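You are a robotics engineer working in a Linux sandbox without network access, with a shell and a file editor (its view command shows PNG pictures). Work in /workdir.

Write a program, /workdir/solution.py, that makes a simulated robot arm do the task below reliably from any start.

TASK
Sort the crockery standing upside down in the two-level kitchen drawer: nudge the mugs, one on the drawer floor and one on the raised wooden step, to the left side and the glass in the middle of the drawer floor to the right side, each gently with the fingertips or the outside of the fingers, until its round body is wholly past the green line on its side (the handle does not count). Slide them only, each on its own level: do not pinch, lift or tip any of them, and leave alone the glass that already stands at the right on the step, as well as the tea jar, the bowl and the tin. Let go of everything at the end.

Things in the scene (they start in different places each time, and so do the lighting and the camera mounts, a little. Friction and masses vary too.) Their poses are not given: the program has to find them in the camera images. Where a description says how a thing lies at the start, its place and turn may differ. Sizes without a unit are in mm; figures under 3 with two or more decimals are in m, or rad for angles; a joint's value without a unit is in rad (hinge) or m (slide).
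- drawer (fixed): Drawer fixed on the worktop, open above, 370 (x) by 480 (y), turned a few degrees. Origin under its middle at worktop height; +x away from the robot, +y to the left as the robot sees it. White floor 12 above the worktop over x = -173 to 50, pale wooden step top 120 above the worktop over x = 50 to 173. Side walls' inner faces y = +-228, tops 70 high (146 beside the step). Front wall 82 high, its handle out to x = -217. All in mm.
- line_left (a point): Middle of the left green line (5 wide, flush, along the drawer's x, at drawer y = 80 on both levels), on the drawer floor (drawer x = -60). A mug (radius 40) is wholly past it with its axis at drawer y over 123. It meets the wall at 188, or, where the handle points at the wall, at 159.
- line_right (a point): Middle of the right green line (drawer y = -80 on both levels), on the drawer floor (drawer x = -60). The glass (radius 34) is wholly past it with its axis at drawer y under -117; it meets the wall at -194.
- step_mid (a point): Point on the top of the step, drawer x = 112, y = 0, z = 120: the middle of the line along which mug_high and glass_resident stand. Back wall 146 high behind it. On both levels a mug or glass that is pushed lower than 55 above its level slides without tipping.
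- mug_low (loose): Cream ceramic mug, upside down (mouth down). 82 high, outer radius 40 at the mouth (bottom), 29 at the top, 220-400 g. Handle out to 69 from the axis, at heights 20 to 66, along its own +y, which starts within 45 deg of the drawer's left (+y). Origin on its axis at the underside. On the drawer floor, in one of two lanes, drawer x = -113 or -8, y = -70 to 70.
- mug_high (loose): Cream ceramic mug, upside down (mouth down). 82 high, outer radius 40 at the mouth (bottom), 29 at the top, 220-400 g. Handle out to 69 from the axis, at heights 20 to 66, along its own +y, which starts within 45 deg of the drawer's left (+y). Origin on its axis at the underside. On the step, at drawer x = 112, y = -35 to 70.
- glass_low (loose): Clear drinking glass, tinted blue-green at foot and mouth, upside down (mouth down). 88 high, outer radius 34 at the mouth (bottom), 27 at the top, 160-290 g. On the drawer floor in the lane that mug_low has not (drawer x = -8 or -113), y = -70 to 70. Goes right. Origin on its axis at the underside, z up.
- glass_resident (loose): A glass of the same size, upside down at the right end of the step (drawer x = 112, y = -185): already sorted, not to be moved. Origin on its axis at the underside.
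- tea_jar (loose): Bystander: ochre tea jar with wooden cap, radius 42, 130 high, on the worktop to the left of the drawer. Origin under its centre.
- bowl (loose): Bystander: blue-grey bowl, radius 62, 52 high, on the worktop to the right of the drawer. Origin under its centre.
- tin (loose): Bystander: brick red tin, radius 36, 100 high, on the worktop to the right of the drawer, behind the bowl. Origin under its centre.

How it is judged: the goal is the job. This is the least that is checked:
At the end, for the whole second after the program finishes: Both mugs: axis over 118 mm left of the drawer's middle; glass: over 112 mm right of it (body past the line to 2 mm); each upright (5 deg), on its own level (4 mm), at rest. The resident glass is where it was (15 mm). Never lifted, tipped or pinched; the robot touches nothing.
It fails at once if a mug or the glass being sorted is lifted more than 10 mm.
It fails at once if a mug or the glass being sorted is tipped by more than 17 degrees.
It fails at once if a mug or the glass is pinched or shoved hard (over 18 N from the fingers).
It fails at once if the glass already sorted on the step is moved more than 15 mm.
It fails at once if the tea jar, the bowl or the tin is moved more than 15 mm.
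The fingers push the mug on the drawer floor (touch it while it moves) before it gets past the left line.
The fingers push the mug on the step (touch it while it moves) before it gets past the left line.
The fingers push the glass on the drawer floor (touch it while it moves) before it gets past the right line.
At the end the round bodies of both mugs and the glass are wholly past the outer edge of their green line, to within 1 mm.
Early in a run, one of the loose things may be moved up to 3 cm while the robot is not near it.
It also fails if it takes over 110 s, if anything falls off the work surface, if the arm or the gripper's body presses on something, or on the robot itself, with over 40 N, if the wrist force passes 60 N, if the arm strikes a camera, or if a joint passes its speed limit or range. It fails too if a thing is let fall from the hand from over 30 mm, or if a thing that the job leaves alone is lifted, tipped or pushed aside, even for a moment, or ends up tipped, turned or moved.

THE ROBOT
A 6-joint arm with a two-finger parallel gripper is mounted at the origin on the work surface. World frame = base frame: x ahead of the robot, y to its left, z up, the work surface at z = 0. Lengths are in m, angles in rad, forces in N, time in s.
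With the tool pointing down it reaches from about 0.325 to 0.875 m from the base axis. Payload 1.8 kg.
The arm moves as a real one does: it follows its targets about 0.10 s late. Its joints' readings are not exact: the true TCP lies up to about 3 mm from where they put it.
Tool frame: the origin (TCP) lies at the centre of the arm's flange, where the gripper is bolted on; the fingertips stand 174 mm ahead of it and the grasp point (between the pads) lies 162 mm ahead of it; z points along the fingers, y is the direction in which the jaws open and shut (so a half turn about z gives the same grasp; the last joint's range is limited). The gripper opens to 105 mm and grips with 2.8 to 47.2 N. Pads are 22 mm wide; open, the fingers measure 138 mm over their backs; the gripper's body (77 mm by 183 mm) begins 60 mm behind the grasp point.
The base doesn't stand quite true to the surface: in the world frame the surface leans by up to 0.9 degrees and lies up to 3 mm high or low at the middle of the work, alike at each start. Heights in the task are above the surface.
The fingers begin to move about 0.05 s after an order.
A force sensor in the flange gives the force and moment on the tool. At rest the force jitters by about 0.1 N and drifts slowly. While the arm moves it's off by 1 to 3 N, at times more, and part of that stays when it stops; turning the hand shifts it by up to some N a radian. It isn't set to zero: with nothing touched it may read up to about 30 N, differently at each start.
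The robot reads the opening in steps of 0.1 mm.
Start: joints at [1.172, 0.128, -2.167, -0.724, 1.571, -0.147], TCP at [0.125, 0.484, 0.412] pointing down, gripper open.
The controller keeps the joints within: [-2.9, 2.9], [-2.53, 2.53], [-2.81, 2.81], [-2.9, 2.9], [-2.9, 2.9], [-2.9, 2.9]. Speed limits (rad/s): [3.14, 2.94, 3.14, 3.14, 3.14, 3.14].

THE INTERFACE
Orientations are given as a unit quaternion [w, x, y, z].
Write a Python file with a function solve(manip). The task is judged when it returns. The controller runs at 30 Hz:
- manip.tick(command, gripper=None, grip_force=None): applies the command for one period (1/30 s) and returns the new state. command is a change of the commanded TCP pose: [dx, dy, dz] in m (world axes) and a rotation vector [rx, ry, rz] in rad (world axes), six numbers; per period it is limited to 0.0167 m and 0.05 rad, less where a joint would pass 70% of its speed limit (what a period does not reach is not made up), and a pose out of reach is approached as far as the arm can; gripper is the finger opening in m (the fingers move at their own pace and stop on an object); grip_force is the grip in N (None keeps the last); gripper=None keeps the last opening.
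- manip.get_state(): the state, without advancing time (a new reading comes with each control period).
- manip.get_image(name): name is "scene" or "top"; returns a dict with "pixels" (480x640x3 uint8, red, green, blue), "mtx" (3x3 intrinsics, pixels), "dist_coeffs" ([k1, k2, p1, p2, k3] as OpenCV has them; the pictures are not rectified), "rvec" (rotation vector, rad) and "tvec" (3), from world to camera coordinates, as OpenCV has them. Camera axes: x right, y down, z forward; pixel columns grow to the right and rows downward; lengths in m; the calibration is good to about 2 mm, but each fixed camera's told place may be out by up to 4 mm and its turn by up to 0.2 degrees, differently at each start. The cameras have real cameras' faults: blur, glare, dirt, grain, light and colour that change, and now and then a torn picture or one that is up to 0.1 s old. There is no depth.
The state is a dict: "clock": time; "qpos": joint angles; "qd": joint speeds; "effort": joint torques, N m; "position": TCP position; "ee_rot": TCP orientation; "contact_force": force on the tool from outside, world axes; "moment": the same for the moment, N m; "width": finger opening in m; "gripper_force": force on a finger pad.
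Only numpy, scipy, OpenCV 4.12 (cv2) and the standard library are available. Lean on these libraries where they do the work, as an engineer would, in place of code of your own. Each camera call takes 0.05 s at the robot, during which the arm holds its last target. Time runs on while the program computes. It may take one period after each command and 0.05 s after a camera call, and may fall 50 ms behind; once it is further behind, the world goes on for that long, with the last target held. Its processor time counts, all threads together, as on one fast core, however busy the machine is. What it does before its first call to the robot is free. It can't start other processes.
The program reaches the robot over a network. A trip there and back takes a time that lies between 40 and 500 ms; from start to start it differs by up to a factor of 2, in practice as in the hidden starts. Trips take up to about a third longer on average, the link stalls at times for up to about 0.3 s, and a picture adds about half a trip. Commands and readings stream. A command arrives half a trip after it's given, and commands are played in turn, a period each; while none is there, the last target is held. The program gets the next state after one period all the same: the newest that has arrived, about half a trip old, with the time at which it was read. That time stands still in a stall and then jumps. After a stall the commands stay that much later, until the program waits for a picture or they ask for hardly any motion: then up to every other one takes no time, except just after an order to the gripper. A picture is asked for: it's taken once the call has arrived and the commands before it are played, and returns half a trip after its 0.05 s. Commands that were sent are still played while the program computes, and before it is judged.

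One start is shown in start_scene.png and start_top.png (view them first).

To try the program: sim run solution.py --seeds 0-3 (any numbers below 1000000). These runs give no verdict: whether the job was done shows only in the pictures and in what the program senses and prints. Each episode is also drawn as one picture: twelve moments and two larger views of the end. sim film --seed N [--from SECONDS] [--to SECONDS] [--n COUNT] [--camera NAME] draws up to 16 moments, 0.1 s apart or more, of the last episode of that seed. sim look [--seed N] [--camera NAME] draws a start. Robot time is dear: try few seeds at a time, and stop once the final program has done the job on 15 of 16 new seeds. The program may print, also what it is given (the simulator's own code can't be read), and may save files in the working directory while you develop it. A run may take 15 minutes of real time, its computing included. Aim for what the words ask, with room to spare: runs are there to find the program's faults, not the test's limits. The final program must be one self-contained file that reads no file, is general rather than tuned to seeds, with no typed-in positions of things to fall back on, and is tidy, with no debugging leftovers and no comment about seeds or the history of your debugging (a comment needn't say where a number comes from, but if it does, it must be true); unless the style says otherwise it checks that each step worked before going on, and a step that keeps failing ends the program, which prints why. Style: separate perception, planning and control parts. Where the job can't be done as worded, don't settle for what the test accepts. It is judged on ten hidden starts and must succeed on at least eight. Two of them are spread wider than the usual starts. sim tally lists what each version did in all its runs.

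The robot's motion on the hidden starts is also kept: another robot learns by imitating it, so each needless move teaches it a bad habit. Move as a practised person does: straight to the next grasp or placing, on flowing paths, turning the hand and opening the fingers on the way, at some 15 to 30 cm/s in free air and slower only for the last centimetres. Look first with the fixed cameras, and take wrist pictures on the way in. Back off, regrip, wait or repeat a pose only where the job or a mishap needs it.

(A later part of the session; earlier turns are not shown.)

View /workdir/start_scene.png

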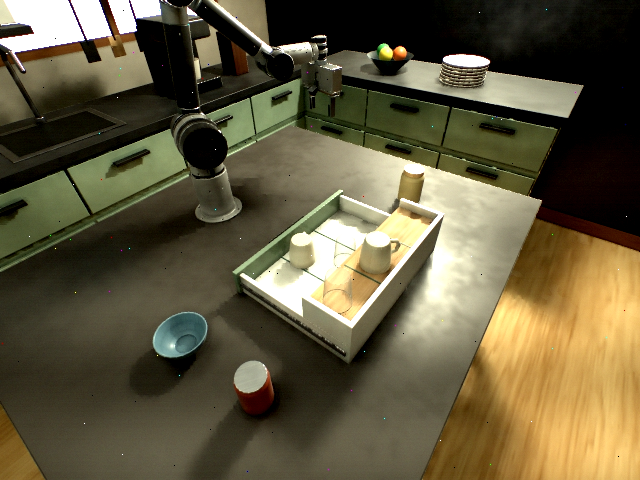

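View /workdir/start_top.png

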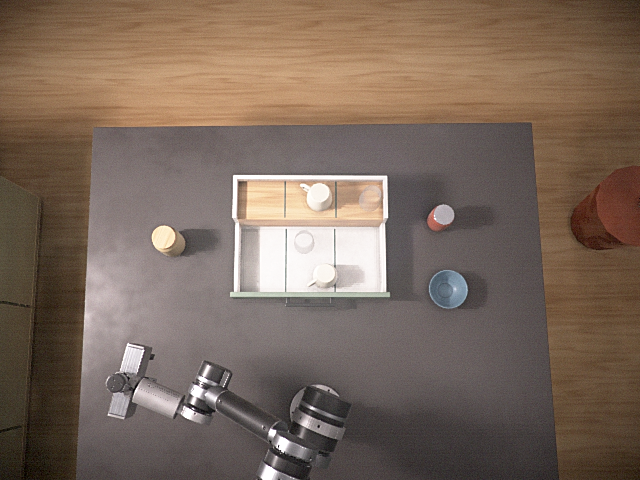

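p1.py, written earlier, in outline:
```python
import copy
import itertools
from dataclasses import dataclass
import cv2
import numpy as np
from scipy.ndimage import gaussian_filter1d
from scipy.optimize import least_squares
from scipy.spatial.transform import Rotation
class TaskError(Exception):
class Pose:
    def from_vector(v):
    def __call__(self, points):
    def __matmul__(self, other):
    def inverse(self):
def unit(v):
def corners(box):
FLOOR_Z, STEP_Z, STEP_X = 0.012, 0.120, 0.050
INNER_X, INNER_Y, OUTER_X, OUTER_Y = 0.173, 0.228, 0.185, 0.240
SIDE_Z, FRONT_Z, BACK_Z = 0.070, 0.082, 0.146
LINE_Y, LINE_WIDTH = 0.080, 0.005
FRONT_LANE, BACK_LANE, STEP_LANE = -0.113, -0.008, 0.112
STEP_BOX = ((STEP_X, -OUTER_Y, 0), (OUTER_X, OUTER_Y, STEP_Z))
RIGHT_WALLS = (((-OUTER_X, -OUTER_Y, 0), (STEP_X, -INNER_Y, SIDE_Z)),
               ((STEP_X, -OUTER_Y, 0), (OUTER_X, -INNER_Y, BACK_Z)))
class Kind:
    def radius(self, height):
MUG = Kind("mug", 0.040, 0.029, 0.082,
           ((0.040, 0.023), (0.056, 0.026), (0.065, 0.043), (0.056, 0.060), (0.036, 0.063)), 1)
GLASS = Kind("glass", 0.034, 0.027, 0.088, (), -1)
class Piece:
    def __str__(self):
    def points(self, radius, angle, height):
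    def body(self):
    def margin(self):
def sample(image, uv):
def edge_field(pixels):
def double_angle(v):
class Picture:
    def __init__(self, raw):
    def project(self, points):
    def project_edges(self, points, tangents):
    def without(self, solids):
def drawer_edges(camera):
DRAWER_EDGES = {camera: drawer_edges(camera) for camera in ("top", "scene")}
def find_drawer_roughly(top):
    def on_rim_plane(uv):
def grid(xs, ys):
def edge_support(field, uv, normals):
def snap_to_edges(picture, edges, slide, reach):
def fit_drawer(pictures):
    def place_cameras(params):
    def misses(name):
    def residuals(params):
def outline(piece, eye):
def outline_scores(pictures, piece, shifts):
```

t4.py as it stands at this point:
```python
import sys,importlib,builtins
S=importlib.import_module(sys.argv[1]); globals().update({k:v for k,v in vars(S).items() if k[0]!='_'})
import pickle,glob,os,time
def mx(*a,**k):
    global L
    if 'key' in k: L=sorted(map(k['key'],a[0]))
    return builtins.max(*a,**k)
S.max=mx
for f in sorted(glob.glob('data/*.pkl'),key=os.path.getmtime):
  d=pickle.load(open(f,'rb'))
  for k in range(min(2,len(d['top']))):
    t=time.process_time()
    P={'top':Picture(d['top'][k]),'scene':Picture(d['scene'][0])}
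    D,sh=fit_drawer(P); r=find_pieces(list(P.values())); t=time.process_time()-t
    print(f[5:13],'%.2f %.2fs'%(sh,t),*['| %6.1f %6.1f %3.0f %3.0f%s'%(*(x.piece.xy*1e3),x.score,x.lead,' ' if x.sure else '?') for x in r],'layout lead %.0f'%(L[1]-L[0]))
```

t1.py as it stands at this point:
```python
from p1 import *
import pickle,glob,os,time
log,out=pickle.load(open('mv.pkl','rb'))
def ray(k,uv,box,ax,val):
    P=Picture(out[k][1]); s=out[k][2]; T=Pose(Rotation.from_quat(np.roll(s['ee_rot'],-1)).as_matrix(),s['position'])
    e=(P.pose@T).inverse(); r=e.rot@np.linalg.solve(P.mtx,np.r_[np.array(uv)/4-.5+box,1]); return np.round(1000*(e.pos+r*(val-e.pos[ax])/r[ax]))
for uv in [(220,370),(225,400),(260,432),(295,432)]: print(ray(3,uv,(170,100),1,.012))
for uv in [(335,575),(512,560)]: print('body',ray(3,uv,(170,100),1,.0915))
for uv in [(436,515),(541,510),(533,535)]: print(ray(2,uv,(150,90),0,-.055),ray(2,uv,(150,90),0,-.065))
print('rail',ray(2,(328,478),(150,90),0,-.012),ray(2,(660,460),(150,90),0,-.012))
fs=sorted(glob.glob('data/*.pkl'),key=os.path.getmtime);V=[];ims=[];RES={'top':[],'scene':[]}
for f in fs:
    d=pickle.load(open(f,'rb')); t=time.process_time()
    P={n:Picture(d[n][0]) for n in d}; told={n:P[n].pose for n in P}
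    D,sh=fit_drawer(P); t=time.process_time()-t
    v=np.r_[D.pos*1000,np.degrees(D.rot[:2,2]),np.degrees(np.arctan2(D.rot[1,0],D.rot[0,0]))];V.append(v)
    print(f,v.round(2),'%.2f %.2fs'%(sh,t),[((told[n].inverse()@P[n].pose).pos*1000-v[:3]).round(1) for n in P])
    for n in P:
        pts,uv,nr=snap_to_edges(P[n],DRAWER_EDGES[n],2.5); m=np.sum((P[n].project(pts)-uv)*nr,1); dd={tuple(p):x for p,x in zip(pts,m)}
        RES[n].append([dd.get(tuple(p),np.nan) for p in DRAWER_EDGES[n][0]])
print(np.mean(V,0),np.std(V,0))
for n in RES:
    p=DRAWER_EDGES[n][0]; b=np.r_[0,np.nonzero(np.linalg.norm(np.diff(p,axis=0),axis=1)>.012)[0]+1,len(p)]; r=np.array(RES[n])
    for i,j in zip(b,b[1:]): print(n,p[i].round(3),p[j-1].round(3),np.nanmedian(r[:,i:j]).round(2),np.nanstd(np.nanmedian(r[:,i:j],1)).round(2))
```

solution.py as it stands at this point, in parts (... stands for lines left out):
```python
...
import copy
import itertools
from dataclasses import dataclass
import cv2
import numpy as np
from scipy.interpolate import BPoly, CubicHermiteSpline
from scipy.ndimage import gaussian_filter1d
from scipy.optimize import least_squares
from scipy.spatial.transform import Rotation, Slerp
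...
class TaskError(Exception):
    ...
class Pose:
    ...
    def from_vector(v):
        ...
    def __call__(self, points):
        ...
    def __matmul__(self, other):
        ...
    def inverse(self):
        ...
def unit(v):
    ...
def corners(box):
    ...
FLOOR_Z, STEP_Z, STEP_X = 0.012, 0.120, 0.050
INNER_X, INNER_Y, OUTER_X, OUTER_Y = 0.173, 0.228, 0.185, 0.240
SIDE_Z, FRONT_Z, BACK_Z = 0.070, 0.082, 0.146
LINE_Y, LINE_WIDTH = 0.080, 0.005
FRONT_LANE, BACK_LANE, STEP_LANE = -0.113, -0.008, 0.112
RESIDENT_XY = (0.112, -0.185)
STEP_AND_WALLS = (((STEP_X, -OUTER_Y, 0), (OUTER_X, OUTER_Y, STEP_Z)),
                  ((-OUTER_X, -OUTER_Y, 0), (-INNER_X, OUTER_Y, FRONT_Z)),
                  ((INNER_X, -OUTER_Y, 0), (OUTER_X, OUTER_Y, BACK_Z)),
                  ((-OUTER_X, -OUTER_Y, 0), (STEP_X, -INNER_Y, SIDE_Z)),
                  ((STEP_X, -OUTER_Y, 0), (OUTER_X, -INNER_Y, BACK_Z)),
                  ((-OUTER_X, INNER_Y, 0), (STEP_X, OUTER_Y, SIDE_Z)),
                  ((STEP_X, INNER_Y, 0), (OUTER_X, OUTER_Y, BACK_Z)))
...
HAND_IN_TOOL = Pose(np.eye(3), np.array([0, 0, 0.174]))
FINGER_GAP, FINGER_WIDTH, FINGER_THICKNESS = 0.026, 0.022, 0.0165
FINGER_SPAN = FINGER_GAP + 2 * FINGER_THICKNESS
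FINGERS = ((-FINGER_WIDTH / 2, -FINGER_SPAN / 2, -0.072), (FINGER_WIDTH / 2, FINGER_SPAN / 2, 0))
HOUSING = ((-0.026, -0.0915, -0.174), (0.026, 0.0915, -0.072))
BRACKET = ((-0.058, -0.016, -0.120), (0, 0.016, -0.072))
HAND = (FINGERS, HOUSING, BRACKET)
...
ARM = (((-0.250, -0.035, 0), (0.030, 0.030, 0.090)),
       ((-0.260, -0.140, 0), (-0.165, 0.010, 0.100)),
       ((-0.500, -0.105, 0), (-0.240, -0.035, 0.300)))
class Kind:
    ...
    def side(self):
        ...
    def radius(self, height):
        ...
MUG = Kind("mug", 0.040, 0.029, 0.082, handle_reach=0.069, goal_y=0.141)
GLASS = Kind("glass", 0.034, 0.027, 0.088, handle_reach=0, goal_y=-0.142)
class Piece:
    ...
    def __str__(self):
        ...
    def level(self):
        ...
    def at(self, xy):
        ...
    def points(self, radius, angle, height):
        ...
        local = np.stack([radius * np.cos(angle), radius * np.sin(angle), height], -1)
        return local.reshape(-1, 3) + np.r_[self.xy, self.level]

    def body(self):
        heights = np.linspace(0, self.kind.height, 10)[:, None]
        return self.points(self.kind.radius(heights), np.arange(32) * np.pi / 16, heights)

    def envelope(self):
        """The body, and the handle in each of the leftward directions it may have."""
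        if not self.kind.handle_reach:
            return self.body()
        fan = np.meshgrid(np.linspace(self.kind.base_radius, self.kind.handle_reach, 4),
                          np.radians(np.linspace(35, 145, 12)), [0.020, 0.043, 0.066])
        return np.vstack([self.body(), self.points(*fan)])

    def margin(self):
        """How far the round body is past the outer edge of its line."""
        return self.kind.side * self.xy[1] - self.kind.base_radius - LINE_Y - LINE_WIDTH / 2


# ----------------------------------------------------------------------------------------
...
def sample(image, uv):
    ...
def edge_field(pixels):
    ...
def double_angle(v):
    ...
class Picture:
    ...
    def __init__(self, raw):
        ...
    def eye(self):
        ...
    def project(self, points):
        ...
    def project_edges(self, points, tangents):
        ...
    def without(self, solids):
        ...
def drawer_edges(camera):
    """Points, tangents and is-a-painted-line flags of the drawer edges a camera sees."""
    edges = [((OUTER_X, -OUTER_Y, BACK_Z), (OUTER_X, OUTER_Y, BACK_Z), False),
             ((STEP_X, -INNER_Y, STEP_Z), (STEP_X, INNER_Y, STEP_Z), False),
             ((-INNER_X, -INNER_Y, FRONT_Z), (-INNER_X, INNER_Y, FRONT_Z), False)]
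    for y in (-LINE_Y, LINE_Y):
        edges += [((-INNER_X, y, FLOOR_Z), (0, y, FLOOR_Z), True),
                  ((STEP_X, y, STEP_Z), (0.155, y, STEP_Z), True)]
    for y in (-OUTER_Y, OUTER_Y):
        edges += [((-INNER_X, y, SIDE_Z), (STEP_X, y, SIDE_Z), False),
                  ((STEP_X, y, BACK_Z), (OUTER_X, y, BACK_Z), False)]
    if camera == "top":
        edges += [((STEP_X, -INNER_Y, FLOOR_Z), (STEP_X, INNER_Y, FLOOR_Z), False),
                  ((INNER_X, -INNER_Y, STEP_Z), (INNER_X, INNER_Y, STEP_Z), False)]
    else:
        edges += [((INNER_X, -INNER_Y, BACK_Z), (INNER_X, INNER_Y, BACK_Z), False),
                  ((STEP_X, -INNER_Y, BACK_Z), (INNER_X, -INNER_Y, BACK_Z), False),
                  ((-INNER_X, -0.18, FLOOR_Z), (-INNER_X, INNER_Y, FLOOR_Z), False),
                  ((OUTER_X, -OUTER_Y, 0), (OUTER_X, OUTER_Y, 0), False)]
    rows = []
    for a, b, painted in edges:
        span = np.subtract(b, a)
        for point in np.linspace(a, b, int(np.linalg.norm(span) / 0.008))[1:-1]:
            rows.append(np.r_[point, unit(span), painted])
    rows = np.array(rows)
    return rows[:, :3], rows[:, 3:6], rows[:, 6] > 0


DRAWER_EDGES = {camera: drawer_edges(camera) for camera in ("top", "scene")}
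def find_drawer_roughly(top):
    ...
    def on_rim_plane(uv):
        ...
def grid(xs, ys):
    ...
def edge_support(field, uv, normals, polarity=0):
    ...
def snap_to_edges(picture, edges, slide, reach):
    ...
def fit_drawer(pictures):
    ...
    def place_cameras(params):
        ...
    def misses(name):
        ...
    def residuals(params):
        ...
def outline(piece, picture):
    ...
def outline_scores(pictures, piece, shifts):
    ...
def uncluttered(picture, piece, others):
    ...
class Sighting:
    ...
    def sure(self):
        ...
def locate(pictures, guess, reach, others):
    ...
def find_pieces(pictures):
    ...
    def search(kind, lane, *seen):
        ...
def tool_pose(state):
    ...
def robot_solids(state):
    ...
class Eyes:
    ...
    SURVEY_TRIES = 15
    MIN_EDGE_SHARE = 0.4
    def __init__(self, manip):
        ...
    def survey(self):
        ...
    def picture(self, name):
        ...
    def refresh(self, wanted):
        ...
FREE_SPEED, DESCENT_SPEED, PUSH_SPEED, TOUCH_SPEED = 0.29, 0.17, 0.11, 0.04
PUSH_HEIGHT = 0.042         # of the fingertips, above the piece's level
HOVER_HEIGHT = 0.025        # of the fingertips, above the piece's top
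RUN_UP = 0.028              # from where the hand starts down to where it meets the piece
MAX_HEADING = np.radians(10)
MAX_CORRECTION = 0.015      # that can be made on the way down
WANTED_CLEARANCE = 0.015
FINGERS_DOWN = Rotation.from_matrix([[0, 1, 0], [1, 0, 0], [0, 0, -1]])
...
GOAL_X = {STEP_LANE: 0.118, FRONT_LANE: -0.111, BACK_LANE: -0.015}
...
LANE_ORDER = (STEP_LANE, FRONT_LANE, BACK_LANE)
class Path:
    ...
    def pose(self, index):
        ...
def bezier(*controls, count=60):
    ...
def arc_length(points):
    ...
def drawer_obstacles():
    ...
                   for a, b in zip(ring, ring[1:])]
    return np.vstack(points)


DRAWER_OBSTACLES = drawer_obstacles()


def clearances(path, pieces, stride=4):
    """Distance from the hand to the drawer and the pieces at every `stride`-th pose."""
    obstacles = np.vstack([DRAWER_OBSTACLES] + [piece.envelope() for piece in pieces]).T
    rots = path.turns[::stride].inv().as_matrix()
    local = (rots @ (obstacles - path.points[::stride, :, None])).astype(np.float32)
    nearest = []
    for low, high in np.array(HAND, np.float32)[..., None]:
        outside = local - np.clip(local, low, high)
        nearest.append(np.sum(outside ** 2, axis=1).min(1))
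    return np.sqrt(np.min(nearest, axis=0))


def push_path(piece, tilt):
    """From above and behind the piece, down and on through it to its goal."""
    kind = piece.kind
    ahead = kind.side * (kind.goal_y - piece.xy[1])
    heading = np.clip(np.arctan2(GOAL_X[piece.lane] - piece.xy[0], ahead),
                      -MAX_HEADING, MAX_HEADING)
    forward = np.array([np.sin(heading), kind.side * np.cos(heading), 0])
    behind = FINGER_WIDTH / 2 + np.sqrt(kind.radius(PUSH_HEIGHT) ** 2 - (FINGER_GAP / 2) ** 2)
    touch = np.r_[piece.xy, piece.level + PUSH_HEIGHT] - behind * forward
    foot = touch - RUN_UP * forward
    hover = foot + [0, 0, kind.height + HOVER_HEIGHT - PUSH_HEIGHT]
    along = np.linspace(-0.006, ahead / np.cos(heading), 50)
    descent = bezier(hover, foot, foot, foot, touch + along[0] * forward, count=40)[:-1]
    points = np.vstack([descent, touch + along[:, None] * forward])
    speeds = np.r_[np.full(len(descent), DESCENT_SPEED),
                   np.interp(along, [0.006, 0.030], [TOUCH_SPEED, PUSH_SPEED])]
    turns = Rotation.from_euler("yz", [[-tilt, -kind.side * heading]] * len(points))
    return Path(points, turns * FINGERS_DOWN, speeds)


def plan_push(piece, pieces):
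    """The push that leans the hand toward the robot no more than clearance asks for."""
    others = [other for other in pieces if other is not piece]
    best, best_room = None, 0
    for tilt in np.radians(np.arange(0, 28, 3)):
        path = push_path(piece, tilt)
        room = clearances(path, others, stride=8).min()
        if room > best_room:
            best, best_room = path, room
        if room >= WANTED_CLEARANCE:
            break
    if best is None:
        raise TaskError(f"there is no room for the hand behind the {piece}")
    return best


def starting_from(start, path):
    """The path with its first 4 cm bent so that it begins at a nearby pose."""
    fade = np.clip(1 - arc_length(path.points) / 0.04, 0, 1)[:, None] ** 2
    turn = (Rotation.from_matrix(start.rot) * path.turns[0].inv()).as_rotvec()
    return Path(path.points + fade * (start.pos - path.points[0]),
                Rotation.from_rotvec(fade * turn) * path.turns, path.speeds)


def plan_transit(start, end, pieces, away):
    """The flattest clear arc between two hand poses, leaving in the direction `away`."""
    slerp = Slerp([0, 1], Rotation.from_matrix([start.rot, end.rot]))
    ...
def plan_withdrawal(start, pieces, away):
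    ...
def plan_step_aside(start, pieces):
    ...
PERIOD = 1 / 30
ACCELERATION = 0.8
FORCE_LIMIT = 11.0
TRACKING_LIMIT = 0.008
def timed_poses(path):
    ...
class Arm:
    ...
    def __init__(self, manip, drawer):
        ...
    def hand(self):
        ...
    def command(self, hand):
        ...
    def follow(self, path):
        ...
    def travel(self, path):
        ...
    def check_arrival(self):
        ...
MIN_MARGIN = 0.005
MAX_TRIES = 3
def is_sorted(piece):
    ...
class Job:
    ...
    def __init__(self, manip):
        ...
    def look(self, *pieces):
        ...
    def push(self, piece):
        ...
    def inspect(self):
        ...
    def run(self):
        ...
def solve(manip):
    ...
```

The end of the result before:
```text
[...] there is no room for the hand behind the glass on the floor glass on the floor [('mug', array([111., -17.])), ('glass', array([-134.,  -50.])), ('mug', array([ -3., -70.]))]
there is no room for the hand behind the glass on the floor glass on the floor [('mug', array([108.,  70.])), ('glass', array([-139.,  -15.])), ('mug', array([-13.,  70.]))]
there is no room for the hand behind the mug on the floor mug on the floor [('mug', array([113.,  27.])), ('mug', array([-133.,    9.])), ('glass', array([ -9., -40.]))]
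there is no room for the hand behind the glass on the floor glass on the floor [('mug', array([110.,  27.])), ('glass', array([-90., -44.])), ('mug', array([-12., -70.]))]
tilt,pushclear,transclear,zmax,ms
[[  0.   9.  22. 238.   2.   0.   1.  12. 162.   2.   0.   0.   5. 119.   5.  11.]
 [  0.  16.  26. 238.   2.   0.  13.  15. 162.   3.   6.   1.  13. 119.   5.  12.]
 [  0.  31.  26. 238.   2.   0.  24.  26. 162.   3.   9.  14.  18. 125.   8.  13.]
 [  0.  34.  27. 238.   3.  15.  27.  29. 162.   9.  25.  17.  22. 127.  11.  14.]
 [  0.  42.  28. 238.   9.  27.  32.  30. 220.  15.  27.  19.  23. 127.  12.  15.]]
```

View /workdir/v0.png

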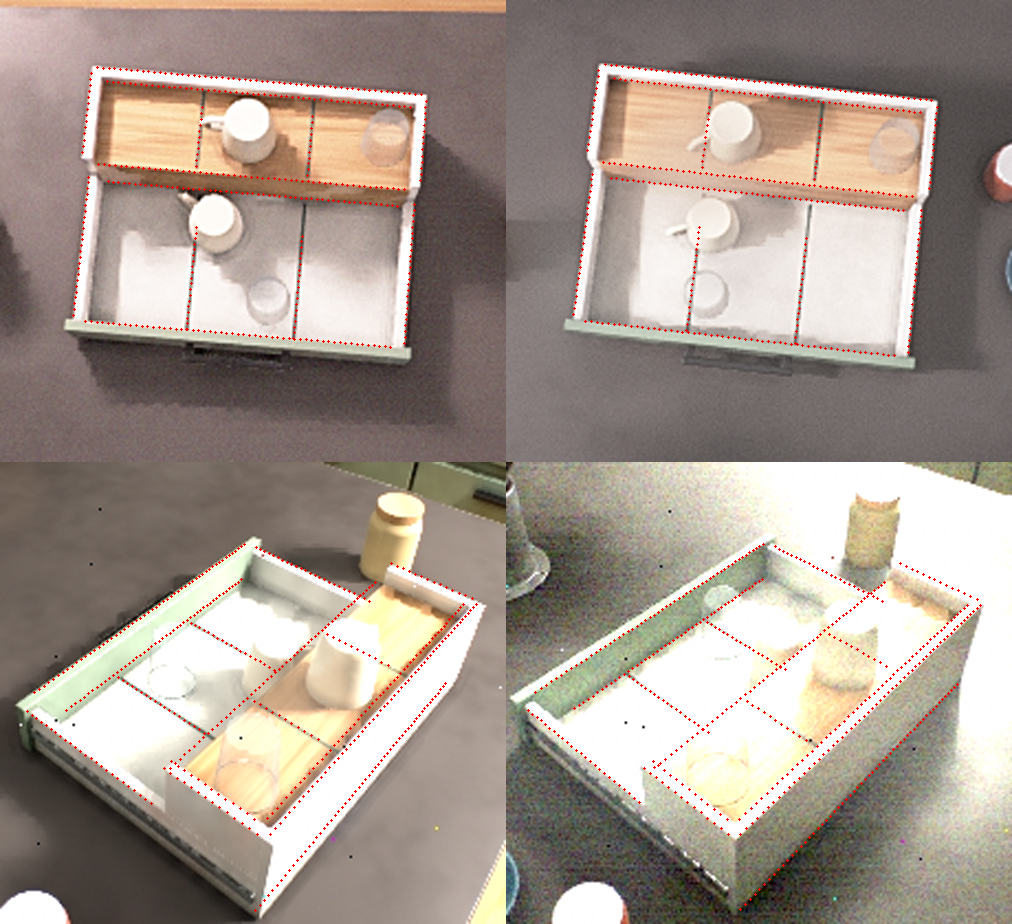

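```bash
cd /workdir; python3 - <<'E'
s=open('solution.py').read()
def rep(a,b):
    global s
    assert a in s,a
    s=s.replace(a,b)
rep('''                  ((STEP_X, -INNER_Y, BACK_Z), (INNER_X, -INNER_Y, BACK_Z), False),
''','''                  ((-OUTER_X, -INNER_Y, FRONT_Z), (-OUTER_X, INNER_Y, FRONT_Z), False),
                  ((STEP_X, INNER_Y, STEP_Z), (INNER_X, INNER_Y, STEP_Z), False),
                  ((STEP_X, -OUTER_Y, SIDE_Z), (STEP_X, -OUTER_Y, BACK_Z), False),
                  ((-INNER_X, INNER_Y, FLOOR_Z), (-INNER_X, INNER_Y, SIDE_Z), False),
''')
rep('''(OUTER_X, OUTER_Y, 0), False)]
''','''(OUTER_X, OUTER_Y, 0), False)]
        for inner, outer in ((-INNER_Y, -OUTER_Y), (INNER_Y, OUTER_Y)):
            edges += [((-INNER_X, inner, SIDE_Z), (STEP_X, inner, SIDE_Z), False),
                      ((STEP_X, inner, BACK_Z), (INNER_X, inner, BACK_Z), False),
                      ((OUTER_X, outer, 0), (OUTER_X, outer, BACK_Z), False)]
''')
a=s.index('    def envelope'); b=s.index('    def margin')
s=s[:a]+'''    def handle_sweep(self):
        """Points on the handle, if any, in each of the leftward directions it may have."""
        radii = np.arange(self.kind.handle_reach, self.kind.base_radius, -0.010)
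        return self.points(*np.meshgrid(radii, np.radians(np.linspace(40, 140, 11)),
                                        [0.020, 0.043, 0.066]))

'''+s[b:]
a=s.index('def clearances'); b=s.index('    forward = np.array([np.sin(heading)')
s=s[:a]+'''def clearances(path, pieces, stride=4):
    """Distance from the hand to the drawer and the pieces at every `stride`-th pose.

    A place where a handle only might be counts as tight, not as blocked."""
    solid = np.vstack([DRAWER_OBSTACLES] + [piece.body() for piece in pieces])
    obstacles = np.vstack([solid] + [piece.handle_sweep() for piece in pieces]).T
    rots = path.turns[::stride].inv().as_matrix()
    local = (rots @ (obstacles - path.points[::stride, :, None])).astype(np.float32)
    distances = np.min([np.linalg.norm(local - np.clip(local, low, high), axis=1)
                        for low, high in np.array(HAND, np.float32)[..., None]], axis=0)
    distances[:, len(solid):] += 0.004
    return distances.min(1)


def push_path(piece, goal_x, tilt):
    """From above and behind the piece, down and on through it to its goal."""
    kind = piece.kind
    ahead = kind.side * (kind.goal_y - piece.xy[1])
    heading = np.clip(np.arctan2(goal_x - piece.xy[0], ahead), -MAX_HEADING, MAX_HEADING)
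'''+s[b:]
a=s.index('def plan_push'); b=s.index('def starting_from')
s=s[:a]+'''def plan_push(piece, pieces):
    """The push that leans the hand and strays from its lane no more than clearance asks for."""
    others = [other for other in pieces if other is not piece]
    near, far = (STEP_X, INNER_X) if piece.level == STEP_Z else (-INNER_X, STEP_X)
    inset = piece.kind.base_radius + 0.002
    options = sorted((0.2 * abs(stray) + 0.015 * tilt, GOAL_X[piece.lane] + stray, tilt)
                     for stray in (0, -0.011, 0.011, -0.019, 0.019)
                     for tilt in np.radians(np.arange(0, 22, 3)))
    best, best_cost = None, np.inf
    for effort, goal_x, tilt in options:
        if effort < best_cost and near + inset < goal_x < far - inset:
            path = push_path(piece, goal_x, tilt)
            room = clearances(path, others, stride=8).min()
            cost = effort + max(WANTED_CLEARANCE - room, 0)
            if room > 0 and cost < best_cost:
                best, best_cost = path, cost
    if best is None:
        raise TaskError(f"there is no room for the hand behind the {piece}")
    return best


'''+s[b:]
open('solution.py','w').write(s)
E
cat > devtail.py <<'E'


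import pickle as _pk
_solve, _locate, _pp, _fd = solve, locate, plan_push, fit_drawer
_LOG = dict(im=[], st=[], loc=[])
def fit_drawer(p):
    r = _fd(p); _LOG['drawer'] = (r[0].rot, r[0].pos); print('drawer', (r[0].pos*1e3).round(1), 'share %.2f' % r[1]); return r
def locate(pictures, guess, reach, others):
    r = _locate(pictures, guess, reach, others)
    if reach[1] != 0.115 or r.sure:
        print('  t=%.1f %s n=%d %s %.0f/%.0f%s' % (_M.get_state()['clock'], guess, len(pictures), (r.piece.xy*1e3).round(1), r.score, r.lead, '' if r.sure else ' ???'), '' if reach[1] == .115 else 'd=%s' % ((r.piece.xy-guess.xy)*1e3).round(1))
    return r
class _W:
    def __init__(s, m): s.m = m
    def get_state(s): return s.m.get_state()
    def tick(s, c, **k):
        r = s.m.tick(c, **k); _LOG['st'].append((c, r)); return r
    def get_image(s, n):
        r = s.m.get_image(n); _LOG['im'].append((n, r, s.m.get_state())); return r
_fo = Arm.follow
def _follow(self, path):
    n = len(_LOG['st']); r = _fo(self, path); F = np.array([x[1]['contact_force'] for x in _LOG['st'][n:]])
    print('  move %.1fs to %s tilt %.0f dF %.1f %s' % (len(F)/30, (path.points[-1]*1e3).round(), np.degrees(np.arccos(min(1, -path.pose(-1).rot[2, 2]))), np.linalg.norm(F-F[0], axis=1).max(), '' if r else 'BLOCKED')); return r
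Arm.follow = _follow
def solve(manip):
    global _M
    _M = manip; np.set_printoptions(suppress=True)
    try: _solve(_W(manip))
    finally:
        tag = '%.6f' % abs([r for n, r, _ in _LOG['im'] if n == 'top'][0]['tvec'][0]); print('tag', tag)
        _pk.dump(_LOG, open('/workdir/runs/%s.pkl' % tag, 'wb'))
E
mkdir -p runs; export OMP_NUM_THREADS=1 OPENBLAS_NUM_THREADS=1; python3 tplan.py
sed -e 's/from p1/from solution/; s/DRAWER_EDGES\[n\],2.5/DRAWER_EDGES[n],0,2.5/' t1.py > t1b.py; python3 -W ignore -c "
import numpy as np; np.set_printoptions(suppress=True,linewidth=200); exec(open('t1b.py').read())" | tail -n +11
```

```text
tilt,pushclear,transclear,zmax,ms
[[  0.  26.  26. 238.   2.   0.  18.  12. 162.   3.   6.   9.  14. 119.   7.  11.]
 [  0.  26.  26. 238.   3.   0.  22.  15. 162.   3.   6.  11.  15. 119.   8.  12.]
 [  0.  31.  26. 238.   3.   0.  26.  26. 162.   3.   9.  15.  19. 125.  10.  13.]
 [  0.  33.  27. 238.   3.   0.  28.  29. 162.   4.  12.  16.  22. 125.  28.  14.]
 [  0.  35.  28. 238.   5.   0.  32.  29. 189.   7.  12.  17.  23. 127.  38.  14.]]
there is no room for the hand behind the glass on the floor glass on the floor [('mug', array([109., -12.])), ('glass', array([-139.,  -64.])), ('mug', array([ -3., -70.]))]
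there is no room for the hand behind the glass on the floor glass on the floor [('mug', array([108.,  70.])), ('glass', array([-139.,  -15.])), ('mug', array([-13.,  70.]))]
tilt,pushclear,transclear,zmax,ms
[[  0.   9.  22. 238.   3.   0.   1.  12. 162.   3.   0.   0.   5. 119.   6.  11.]
 [  0.  16.  26. 238.   3.   0.   9.  15. 162.   3.   6.   2.  12. 119.   8.  12.]
 [  0.  31.  26. 238.   3.   0.  24.  26. 162.   4.   9.  14.  18. 125.  12.  13.]
 [  0.  34.  27. 238.   3.   0.  28.  29. 162.  36.  18.  17.  22. 127.  39.  14.]
 [  0.  42.  28. 238.  24.  18.  32.  30. 220.  42.  21.  18.  23. 133.  41.  15.]]
data/0.020911.pkl [583.32  62.2   -0.54   0.62   0.04  -5.62] 0.85 0.17s [array([ 4.6, -0.4,  1.3]), array([-1.8, -0.1, -1.3])]
data/0.009825.pkl [524.45  -2.74   1.03   0.94   0.04  -6.74] 0.73 0.17s [array([3.4, 1.6, 1.7]), array([-1.7, -0.9, -0.1])]
data/0.001139.pkl [589.37  18.62  -0.83   0.68   0.26   1.17] 0.79 0.17s [array([ 0.4, -2. ,  0.8]), array([-0.3,  0.1, -1.9])]
data/0.012416.pkl [547.65 -62.65  -0.32   0.69   0.27   6.13] 0.85 0.18s [array([-3.4,  8.3,  0.2]), array([ 1.4, -3.5, -1.8])]
data/0.023402.pkl [546.47 -34.44  -0.45   0.76   0.32  -1.56] 0.75 0.16s [array([-1. , -2.6,  0.4]), array([ 0.4,  0.7, -1.2])]
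data/0.003016.pkl [575.57 -34.92  -0.39   0.63   0.11  -2.9 ] 0.77 0.17s [array([-0.9,  1. ,  0.8]), array([ 0.2, -1. , -1.5])]
data/0.003623.pkl [560.73 118.67  -1.05   0.88   0.21  -3.76] 0.88 0.16s [array([ 0.4, -1.4,  0.3]), array([ 0.4,  0.5, -1.5])]
data/0.001790.pkl [555.05 -66.01  -0.85   0.89   0.08  -5.77] 0.84 0.17s [array([-1.5, -2.3, -0.7]), array([-0. ,  0.5, -0.2])]
data/0.032059.pkl [558.27 101.48  -2.5    0.9    0.25   3.89] 0.56 0.16s [array([-2.5,  0.2,  0.4]), array([ 1.4, -1. , -4.3])]
data/0.011886.pkl [537.34  44.51  -0.19   0.91   0.17  -6.4 ] 0.83 0.17s [array([-2.2,  0.7,  2. ]), array([ 1.4, -0.8, -3.1])]
data/0.006188.pkl [586.6    5.29   1.11   0.53  -0.06   3.79] 0.68 0.16s [array([ 4.6, -0.2,  3. ]), array([-1.7, -0.4, -1.2])]
data/0.028350.pkl [ 526.91 -107.94   -0.67    0.73    0.1    -4.91] 0.85 0.16s [array([-1.8, -1.8,  0.5]), array([ 0.6,  0.3, -1.5])]
data/0.012910.pkl [606.79  49.09  -1.44   0.46   0.2   -4.51] 0.70 0.16s [array([-0.6,  2.9,  1.4]), array([ 0.6, -2. , -3.9])]
data/0.003090.pkl [589.17  90.86  -0.77   0.64   0.05  -3.22] 0.59 0.17s [array([2.9, 1.4, 0.8]), array([-1.3, -1. , -1.3])]
data/0.005506.pkl [523.08 -83.96  -0.73   0.88   0.06  -6.31] 0.82 0.17s [array([-1.8,  2.9,  0.5]), array([ 1.1, -1.2, -2.1])]
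data/0.022035.pkl [600.06 -63.     0.12   0.7    0.09   5.08] 0.81 0.17s [array([-0.8,  1.5,  0.9]), array([ 0.5, -0.8, -1. ])]
data/0.000823.pkl [535.95  69.02  -0.65   0.8    0.12  -5.77] 0.86 0.16s [array([-1.9,  0.9,  2.3]), array([ 1.9, -0.6, -4.1])]
data/0.014867.pkl [ 594.35 -123.97   -1.67    0.92    0.19   -2.12] 0.83 0.16s [array([-2.5, -5.9,  1.5]), array([ 1.7,  1.8, -3.5])]
data/0.007971.pkl [592.75 -33.51  -0.93   0.72   0.09  -1.71] 0.68 0.16s [array([-5.4,  4.4,  0.5]), array([ 2.5, -2.3, -3.1])]
data/0.013193.pkl [557.06 -69.52  -1.46   0.89   0.1   -5.92] 0.80 0.16s [array([ 3.1,  2.8, -0.6]), array([-1.6, -1.2, -0.6])]
data/0.024506.pkl [538.04  24.87   0.     0.76   0.33   0.25] 0.86 0.17s [array([-1.9, -1.6,  1.8]), array([ 1.5,  0.3, -2.5])]
data/0.006226.pkl [596.54 -41.04   0.49   0.78  -0.01  -5.72] 0.83 0.18s [array([3.4, 4. , 1.3]), array([-1.6, -1.9, -0.6])]
data/0.017108.pkl [531.1  -80.15  -0.91   0.76   0.17  -5.48] 0.77 0.17s [array([ 0.8, -4.3,  1.1]), array([-0.2,  1.2, -1.9])]
data/0.013005.pkl [566.05  11.44  -0.81   0.77   0.16   2.01] 0.77 0.16s [array([ 1.2, -1.5,  0.7]), array([-0.5,  0.2, -1.6])]
[563.44395981  -8.65757091  -0.6004928    0.76086059   0.14014326  -2.33809156] [26.49204115 67.0148322   0.78465541  0.12602139  0.09910761  3.96252869]
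top [ 0.185 -0.232  0.146] [0.185 0.232 0.146] 0.0 0.12
top [ 0.05 -0.22  0.12] [0.05 0.22 0.12] 0.0 0.34
top [-0.173 -0.22   0.082] [-0.173  0.22   0.082] 0.0 0.41
top [-0.164 -0.08   0.012] [-0.009 -0.08   0.012] 0.0 0.11
top [ 0.059 -0.08   0.12 ] [ 0.146 -0.08   0.12 ] 0.0 0.14
top [-0.164  0.08   0.012] [-0.009  0.08   0.012] 0.25 0.13
top [0.059 0.08  0.12 ] [0.146 0.08  0.12 ] 0.25 0.16
top [-0.164 -0.24   0.07 ] [ 0.041 -0.24   0.07 ] 0.0 0.12
top [ 0.059 -0.24   0.146] [ 0.176 -0.24   0.146] 0.0 0.11
top [-0.164  0.24   0.07 ] [0.041 0.24  0.07 ] -0.25 0.16
top [0.059 0.24  0.146] [0.176 0.24  0.146] -0.25 0.13
top [ 0.05  -0.22   0.012] [0.05  0.22  0.012] 0.0 0.25
top [ 0.173 -0.22   0.12 ] [0.173 0.22  0.12 ] 1.75 0.73
scene [ 0.185 -0.232  0.146] [0.185 0.232 0.146] 0.25 0.35
scene [ 0.05 -0.22  0.12] [0.05 0.22 0.12] 0.0 0.35
scene [-0.173 -0.22   0.082] [-0.173  0.22   0.082] 0.25 0.27
scene [-0.164 -0.08   0.012] [-0.009 -0.08   0.012] 0.0 0.14
scene [ 0.059 -0.08   0.12 ] [ 0.146 -0.08   0.12 ] 0.25 0.14
scene [-0.164  0.08   0.012] [-0.009  0.08   0.012] 0.0 0.12
scene [0.059 0.08  0.12 ] [0.146 0.08  0.12 ] 0.25 0.69
scene [-0.164 -0.24   0.07 ] [ 0.041 -0.24   0.07 ] 0.0 0.14
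scene [ 0.059 -0.24   0.146] [ 0.176 -0.24   0.146] 0.25 0.16
scene [-0.164  0.24   0.07 ] [0.041 0.24  0.07 ] -0.25 0.21
scene [0.059 0.24  0.146] [0.176 0.24  0.146] -0.25 0.61
scene [ 0.173 -0.22   0.146] [0.173 0.22  0.146] -0.25 0.37
scene [-0.185 -0.22   0.082] [-0.185  0.22   0.082] -0.5 0.18
scene [0.059 0.228 0.12 ] [0.164 0.228 0.12 ] -0.25 0.46
scene [ 0.05 -0.24  0.08] [ 0.05  -0.24   0.136] 0.25 0.23
scene [-0.173  0.228  0.022] [-0.173  0.228  0.06 ] 0.5 1.12
scene [-0.173 -0.172  0.012] [-0.173  0.22   0.012] 0.25 0.18
scene [ 0.185 -0.232  0.   ] [0.185 0.232 0.   ] -0.25 0.22
scene [-0.164 -0.228  0.07 ] [ 0.041 -0.228  0.07 ] -0.25 0.26
scene [ 0.059 -0.228  0.146] [ 0.164 -0.228  0.146] -0.25 0.3
scene [ 0.185 -0.24   0.009] [ 0.185 -0.24   0.137] 0.0 0.11
scene [-0.164  0.228  0.07 ] [0.041 0.228 0.07 ] -2.0 1.38
scene [0.059 0.228 0.146] [0.164 0.228 0.146] 0.5 1.24
scene [0.185 0.24  0.009] [0.185 0.24  0.137] 0.0 0.22
```

```bash
cd /workdir; python3 - <<'E'
s=open('solution.py').read()
s=s.replace('''False),
                  ((INNER_X, -INNER_Y, STEP_Z), (INNER_X, INNER_Y, STEP_Z), False)]''','False)]')
s=s.replace('''        edges += [((INNER_X, -INNER_Y, BACK_Z), (INNER_X, INNER_Y, BACK_Z), False),
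                  ''','        edges += [')
s=s.replace('''(OUTER_X, OUTER_Y, BACK_Z), False),
''','''(OUTER_X, OUTER_Y, BACK_Z), False),
             ((INNER_X, -INNER_Y, BACK_Z), (INNER_X, INNER_Y, BACK_Z), False),
''',1)
open('solution.py','w').write(s)
E
export OMP_NUM_THREADS=1 OPENBLAS_NUM_THREADS=1; python3 t4.py solution | awk 'NR%2==1' | cut -c1-100; cat solution.py devtail.py > dev.py; sim run dev.py --seeds 3-5
```

```text
0.020911 0.86 0.35s |  113.0   10.5 114  60  |  -10.0   22.0  62  38  | -111.5   31.5 167 119  layou
0.009825 0.70 0.30s |  109.0   41.5  97  47  |   -8.0   60.0  65  44  | -109.5   57.5 105  68  layou
0.001139 0.80 0.29s |  113.0   41.5 115  53  |   -8.5  -53.0  60  23  | -115.0  -10.0 163 130  layou
0.012416 0.85 0.29s |  115.0   -3.5 113  78  |   -6.0  -68.0  87  55  | -114.0  -10.5 148 116  layou
0.023402 0.74 0.29s |  116.0   50.5 114  65  | -109.0   18.0 133  85  |   -7.5  -51.0  82  55  layou
0.003016 0.78 0.30s |  115.5   60.0  90  51  | -115.5  -16.5  92  53  |  -12.0   68.5  54  33  layou
0.003623 0.90 0.30s |  112.0   18.5 112  44  |   -7.5   -4.0  69  35  | -113.0   51.0 139 103  layou
0.001790 0.90 0.30s |  115.0   68.0 105  55  |   -7.5    5.0  70  38  | -111.5  -17.0 187 136  layou
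0.032059 0.57 0.30s |  110.5   50.0 116  61  | -110.5  -16.5 104  60  |  -10.5   -3.0 149 123  layou
0.011886 0.89 0.29s |  111.0  -20.5 106  53  | -115.5   59.0  88  30  |   -5.5   16.5 123  97  layou
0.006188 0.68 0.29s |  114.0   68.0  93  54  | -111.0   57.5  58  21  |  -13.0  -10.0  69  44  layou
0.028350 0.87 0.29s |  115.0   51.0 111  68  |   -9.0   65.0  63  35  | -112.0  -49.0 154 111  layou
0.012910 0.70 0.30s |  111.5    9.0 112  66  |   -5.5   52.0  67  34  | -114.0  -37.5 113  76  layou
0.003090 0.61 0.30s |  111.0   51.0  92  47  |   -6.5   69.0  54  25  | -115.5   62.0 115  89  layou
0.005506 0.90 0.30s |  117.0  -32.5 107  61  | -112.0  -50.0  82  41  |   -9.5   66.5  96  69  layou
0.022035 0.85 0.29s |  114.0    7.0 113  69  | -112.0    6.5  95  57  |  -10.0    9.0  97  68  layou
0.000823 0.79 0.29s |  116.0   63.5  97  49  | -108.5    8.5  83  36  |  -10.0  -51.0  42  19  layou
0.014867 0.90 0.29s |  114.5   66.0 105  67  |   -9.5   43.0  70  43  | -112.0  -67.5 137 106  layou
0.007971 0.66 0.29s |  116.0   51.5 104  56  | -113.5  -17.5 114  53  |   -6.0  -68.0  97  75  layou
0.013193 0.80 0.29s |  113.0   40.0 115  68  | -114.0   29.5 105  53  |   -9.5   56.5 106  84  layou
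0.024506 0.90 0.30s |  109.5  -29.0 110  59  | -111.5  -61.5 105  59  |   -7.0   -7.0 169 131  layou
0.006226 0.87 0.29s |  110.5   54.0 123  57  | -113.5   67.0  92  48  |   -5.0   24.0 157 120  layou
0.017108 0.89 0.30s |  113.0   -4.0 114  68  |   -7.5   -4.5  88  51  | -111.0   48.0 154 113  layou
0.013005 0.76 0.29s |  111.0  -13.5 103  53  | -112.5   67.5 117  76  |  -11.0    7.5 108  79  layou
seed 3: ran (19.45 s, 0.69 s of it while the program computed)
  peaks (forces smoothed over 0.04 s; joint_speed as a share of its limit): {'wrist_N': 1.49, 'joint_speed': 0.33}
  printed:
    drawer [589.3  18.6  -1.2] share 0.80
      t=1.0 mug on the step n=2 [113.  42.] 116/54 
      t=1.0 mug on the floor n=2 [-114.    -6.5] 67/20 
      t=1.0 glass on the floor n=2 [-22.  -38.5] 58/20 
      t=1.1 mug on the floor n=2 [ -8.5 -53. ] 60/23 
      t=1.1 glass on the floor n=2 [-114.5  -10. ] 164/132 
      move 3.0s to [109. -29. 227.] tilt 0 dF 2.6 
      t=4.7 mug on the step n=1 [114.   43.5] 24/7 ??? d=[1.  1.5]
      t=5.1 mug on the step n=2 [114.  43.] 65/26 d=[1. 1.]
      move 2.1s to [116.  98. 162.] tilt 0 dF 1.8 
      move 1.3s to [-116.   57.  125.] tilt 0 dF 2.9 
      t=9.0 mug on the step n=1 [117.5 139. ] 42/22 d=[-0.5 -2. ]
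      t=9.0 glass on the floor n=1 [-115.5  -11. ] 89/72 d=[-1. -1.]
      move 2.4s to [-112. -103.   54.] tilt 0 dF 2.4 
      move 1.1s to [  -6. -124.  119.] tilt 6 dF 2.2 
      t=13.1 mug on the floor n=1 [ -9.5 -48. ] 28/5 ??? d=[-1.  5.]
      t=13.1 glass on the floor n=1 [-112.  -146.5] 52/41 d=[-1.  -4.5]
      t=13.5 mug on the floor n=2 [ -8.  -52.5] 33/7 ??? d=[0.5 0.5]
      t=13.6 mug on the floor n=2 [ -8.  -52.5] 33/6 ??? d=[  0.  -52.5]
      move 3.0s to [-14.  98.  54.] tilt 6 dF 2.7 
      move 0.8s to [-12.  48. 144.] tilt 6 dF 2.6 
      t=18.0 mug on the step n=1 [117. 139.] 39/20 d=[-0.5  0. ]
      t=18.0 glass on the floor n=1 [-111.  -144.5] 141/120 d=[1. 2.]
      t=18.0 mug on the floor n=1 [-15. 141.] 44/31 d=[0. 0.]
    The mug on the step is 17 mm past its line.
    The glass on the floor is 28 mm past its line.
    The mug on the floor is 19 mm past its line.
    tag 0.001139
seed 4: ran (17.72 s, 0.57 s of it while the program computed)
  peaks (forces smoothed over 0.04 s; joint_speed as a share of its limit): {'wrist_N': 2.02, 'joint_speed': 0.32}
  printed:
    drawer [555.1 -66.   -1. ] share 0.90
      t=1.1 mug on the step n=2 [115.5  68. ] 110/60 
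      t=1.1 mug on the floor n=2 [-112.5  -16. ] 76/19 
      t=1.2 mug on the floor n=2 [-7.5  5. ] 72/39 
      t=1.2 glass on the floor n=2 [-111.5  -17.5] 194/139 
      move 3.1s to [113.  -3. 227.] tilt 0 dF 2.7 
      t=5.0 mug on the step n=1 [116.   68.5] 20/9 d=[0.5 0.5]
      move 1.9s to [117.  98. 162.] tilt 0 dF 2.9 
      move 1.3s to [-112.   49.  125.] tilt 0 dF 2.2 
      t=8.7 glass on the floor n=1 [-112.   -18.5] 79/61 d=[-0.5 -1. ]
      t=8.7 mug on the step n=1 [115. 141.] 39/21 d=[-3.  0.]
      move 2.4s to [-111. -103.   54.] tilt 0 dF 2.7 
      move 1.0s to [ -4. -66. 119.] tilt 9 dF 3.3 
      t=12.5 glass on the floor n=1 [-112.  -142.5] 126/103 d=[-1.  -0.5]
      t=12.5 mug on the floor n=1 [-7.5  7. ] 33/21 d=[0. 2.]
      move 2.4s to [-13.  98.  54.] tilt 9 dF 2.1 
      move 0.8s to [-10.  48. 144.] tilt 9 dF 2.3 
      t=16.2 glass on the floor n=1 [-112. -142.] 146/122 d=[0.  0.5]
      t=16.2 mug on the step n=1 [115.  140.5] 41/22 d=[ 0.  -0.5]
      t=16.2 mug on the floor n=1 [-19. 143.] 49/36 d=[-4.  2.]
    The mug on the step is 18 mm past its line.
    The glass on the floor is 25 mm past its line.
    The mug on the floor is 20 mm past its line.
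    tag 0.001790
seed 5: ran (19.86 s, 0.61 s of it while the program computed)
  peaks (forces smoothed over 0.04 s; joint_speed as a share of its limit): {'wrist_N': 2.0, 'joint_speed': 0.28}
  printed:
    drawer [575.3 -34.5  -1. ] share 0.78
      t=1.2 mug on the step n=2 [115.5  60. ] 93/54 
      t=1.2 mug on the floor n=2 [-115.5  -16.5] 93/52 
      t=1.2 glass on the floor n=2 [-12.   68.5] 53/33 
      t=1.3 glass on the floor n=2 [-114.5  -23. ] 78/20 
      move 3.1s to [113. -11. 227.] tilt 0 dF 2.2 
      t=4.9 mug on the step n=1 [115.5  60.5] 30/22 d=[0.  0.5]
      move 1.9s to [117.  98. 162.] tilt 0 dF 3.3 
      move 1.4s to [-118.  -87.  119.] tilt 0 dF 3.5 
      t=8.8 mug on the step n=1 [119.  140.5] 42/25 d=[ 1.  -0.5]
      t=8.8 mug on the floor n=1 [-114.5  -15. ] 19/7 ??? d=[1.  1.5]
      t=9.2 mug on the floor n=2 [-114.   -17.5] 39/19 d=[ 1.5 -1. ]
      move 2.7s to [-112.   98.   54.] tilt 0 dF 2.7 
      move 1.0s to [-11. 135. 125.] tilt 9 dF 2.5 
      t=13.4 mug on the floor n=1 [-145.5  180. ] 6/2 ??? d=[-34.5  39. ]
      t=13.4 glass on the floor n=1 [-8.5 67. ] 33/18 d=[ 3.5 -1.5]
      t=13.8 mug on the floor n=2 [-111.  141.] 53/28 d=[0. 0.]
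      move 3.2s to [ -14. -103.   54.] tilt 12 dF 2.3 
      move 0.8s to [-12. -53. 144.] tilt 12 dF 3.2 
      t=18.4 mug on the step n=1 [119.  140.5] 42/25 d=[0. 0.]
      t=18.4 mug on the floor n=1 [-109.5  142.5] 47/25 d=[1.5 1.5]
      t=18.4 glass on the floor n=1 [ -18.5 -146. ] 53/33 d=[-3.5 -4. ]
    The mug on the step is 18 mm past its line.
    The mug on the floor is 20 mm past its line.
    The glass on the floor is 29 mm past its line.
    tag 0.003016
seed 3 drawn, picture: /workdir/pics/film_28_3.png
seed 4 drawn, picture: /workdir/pics/film_28_4.png
seed 5 drawn, picture: /workdir/pics/film_28_5.png
3 run
```

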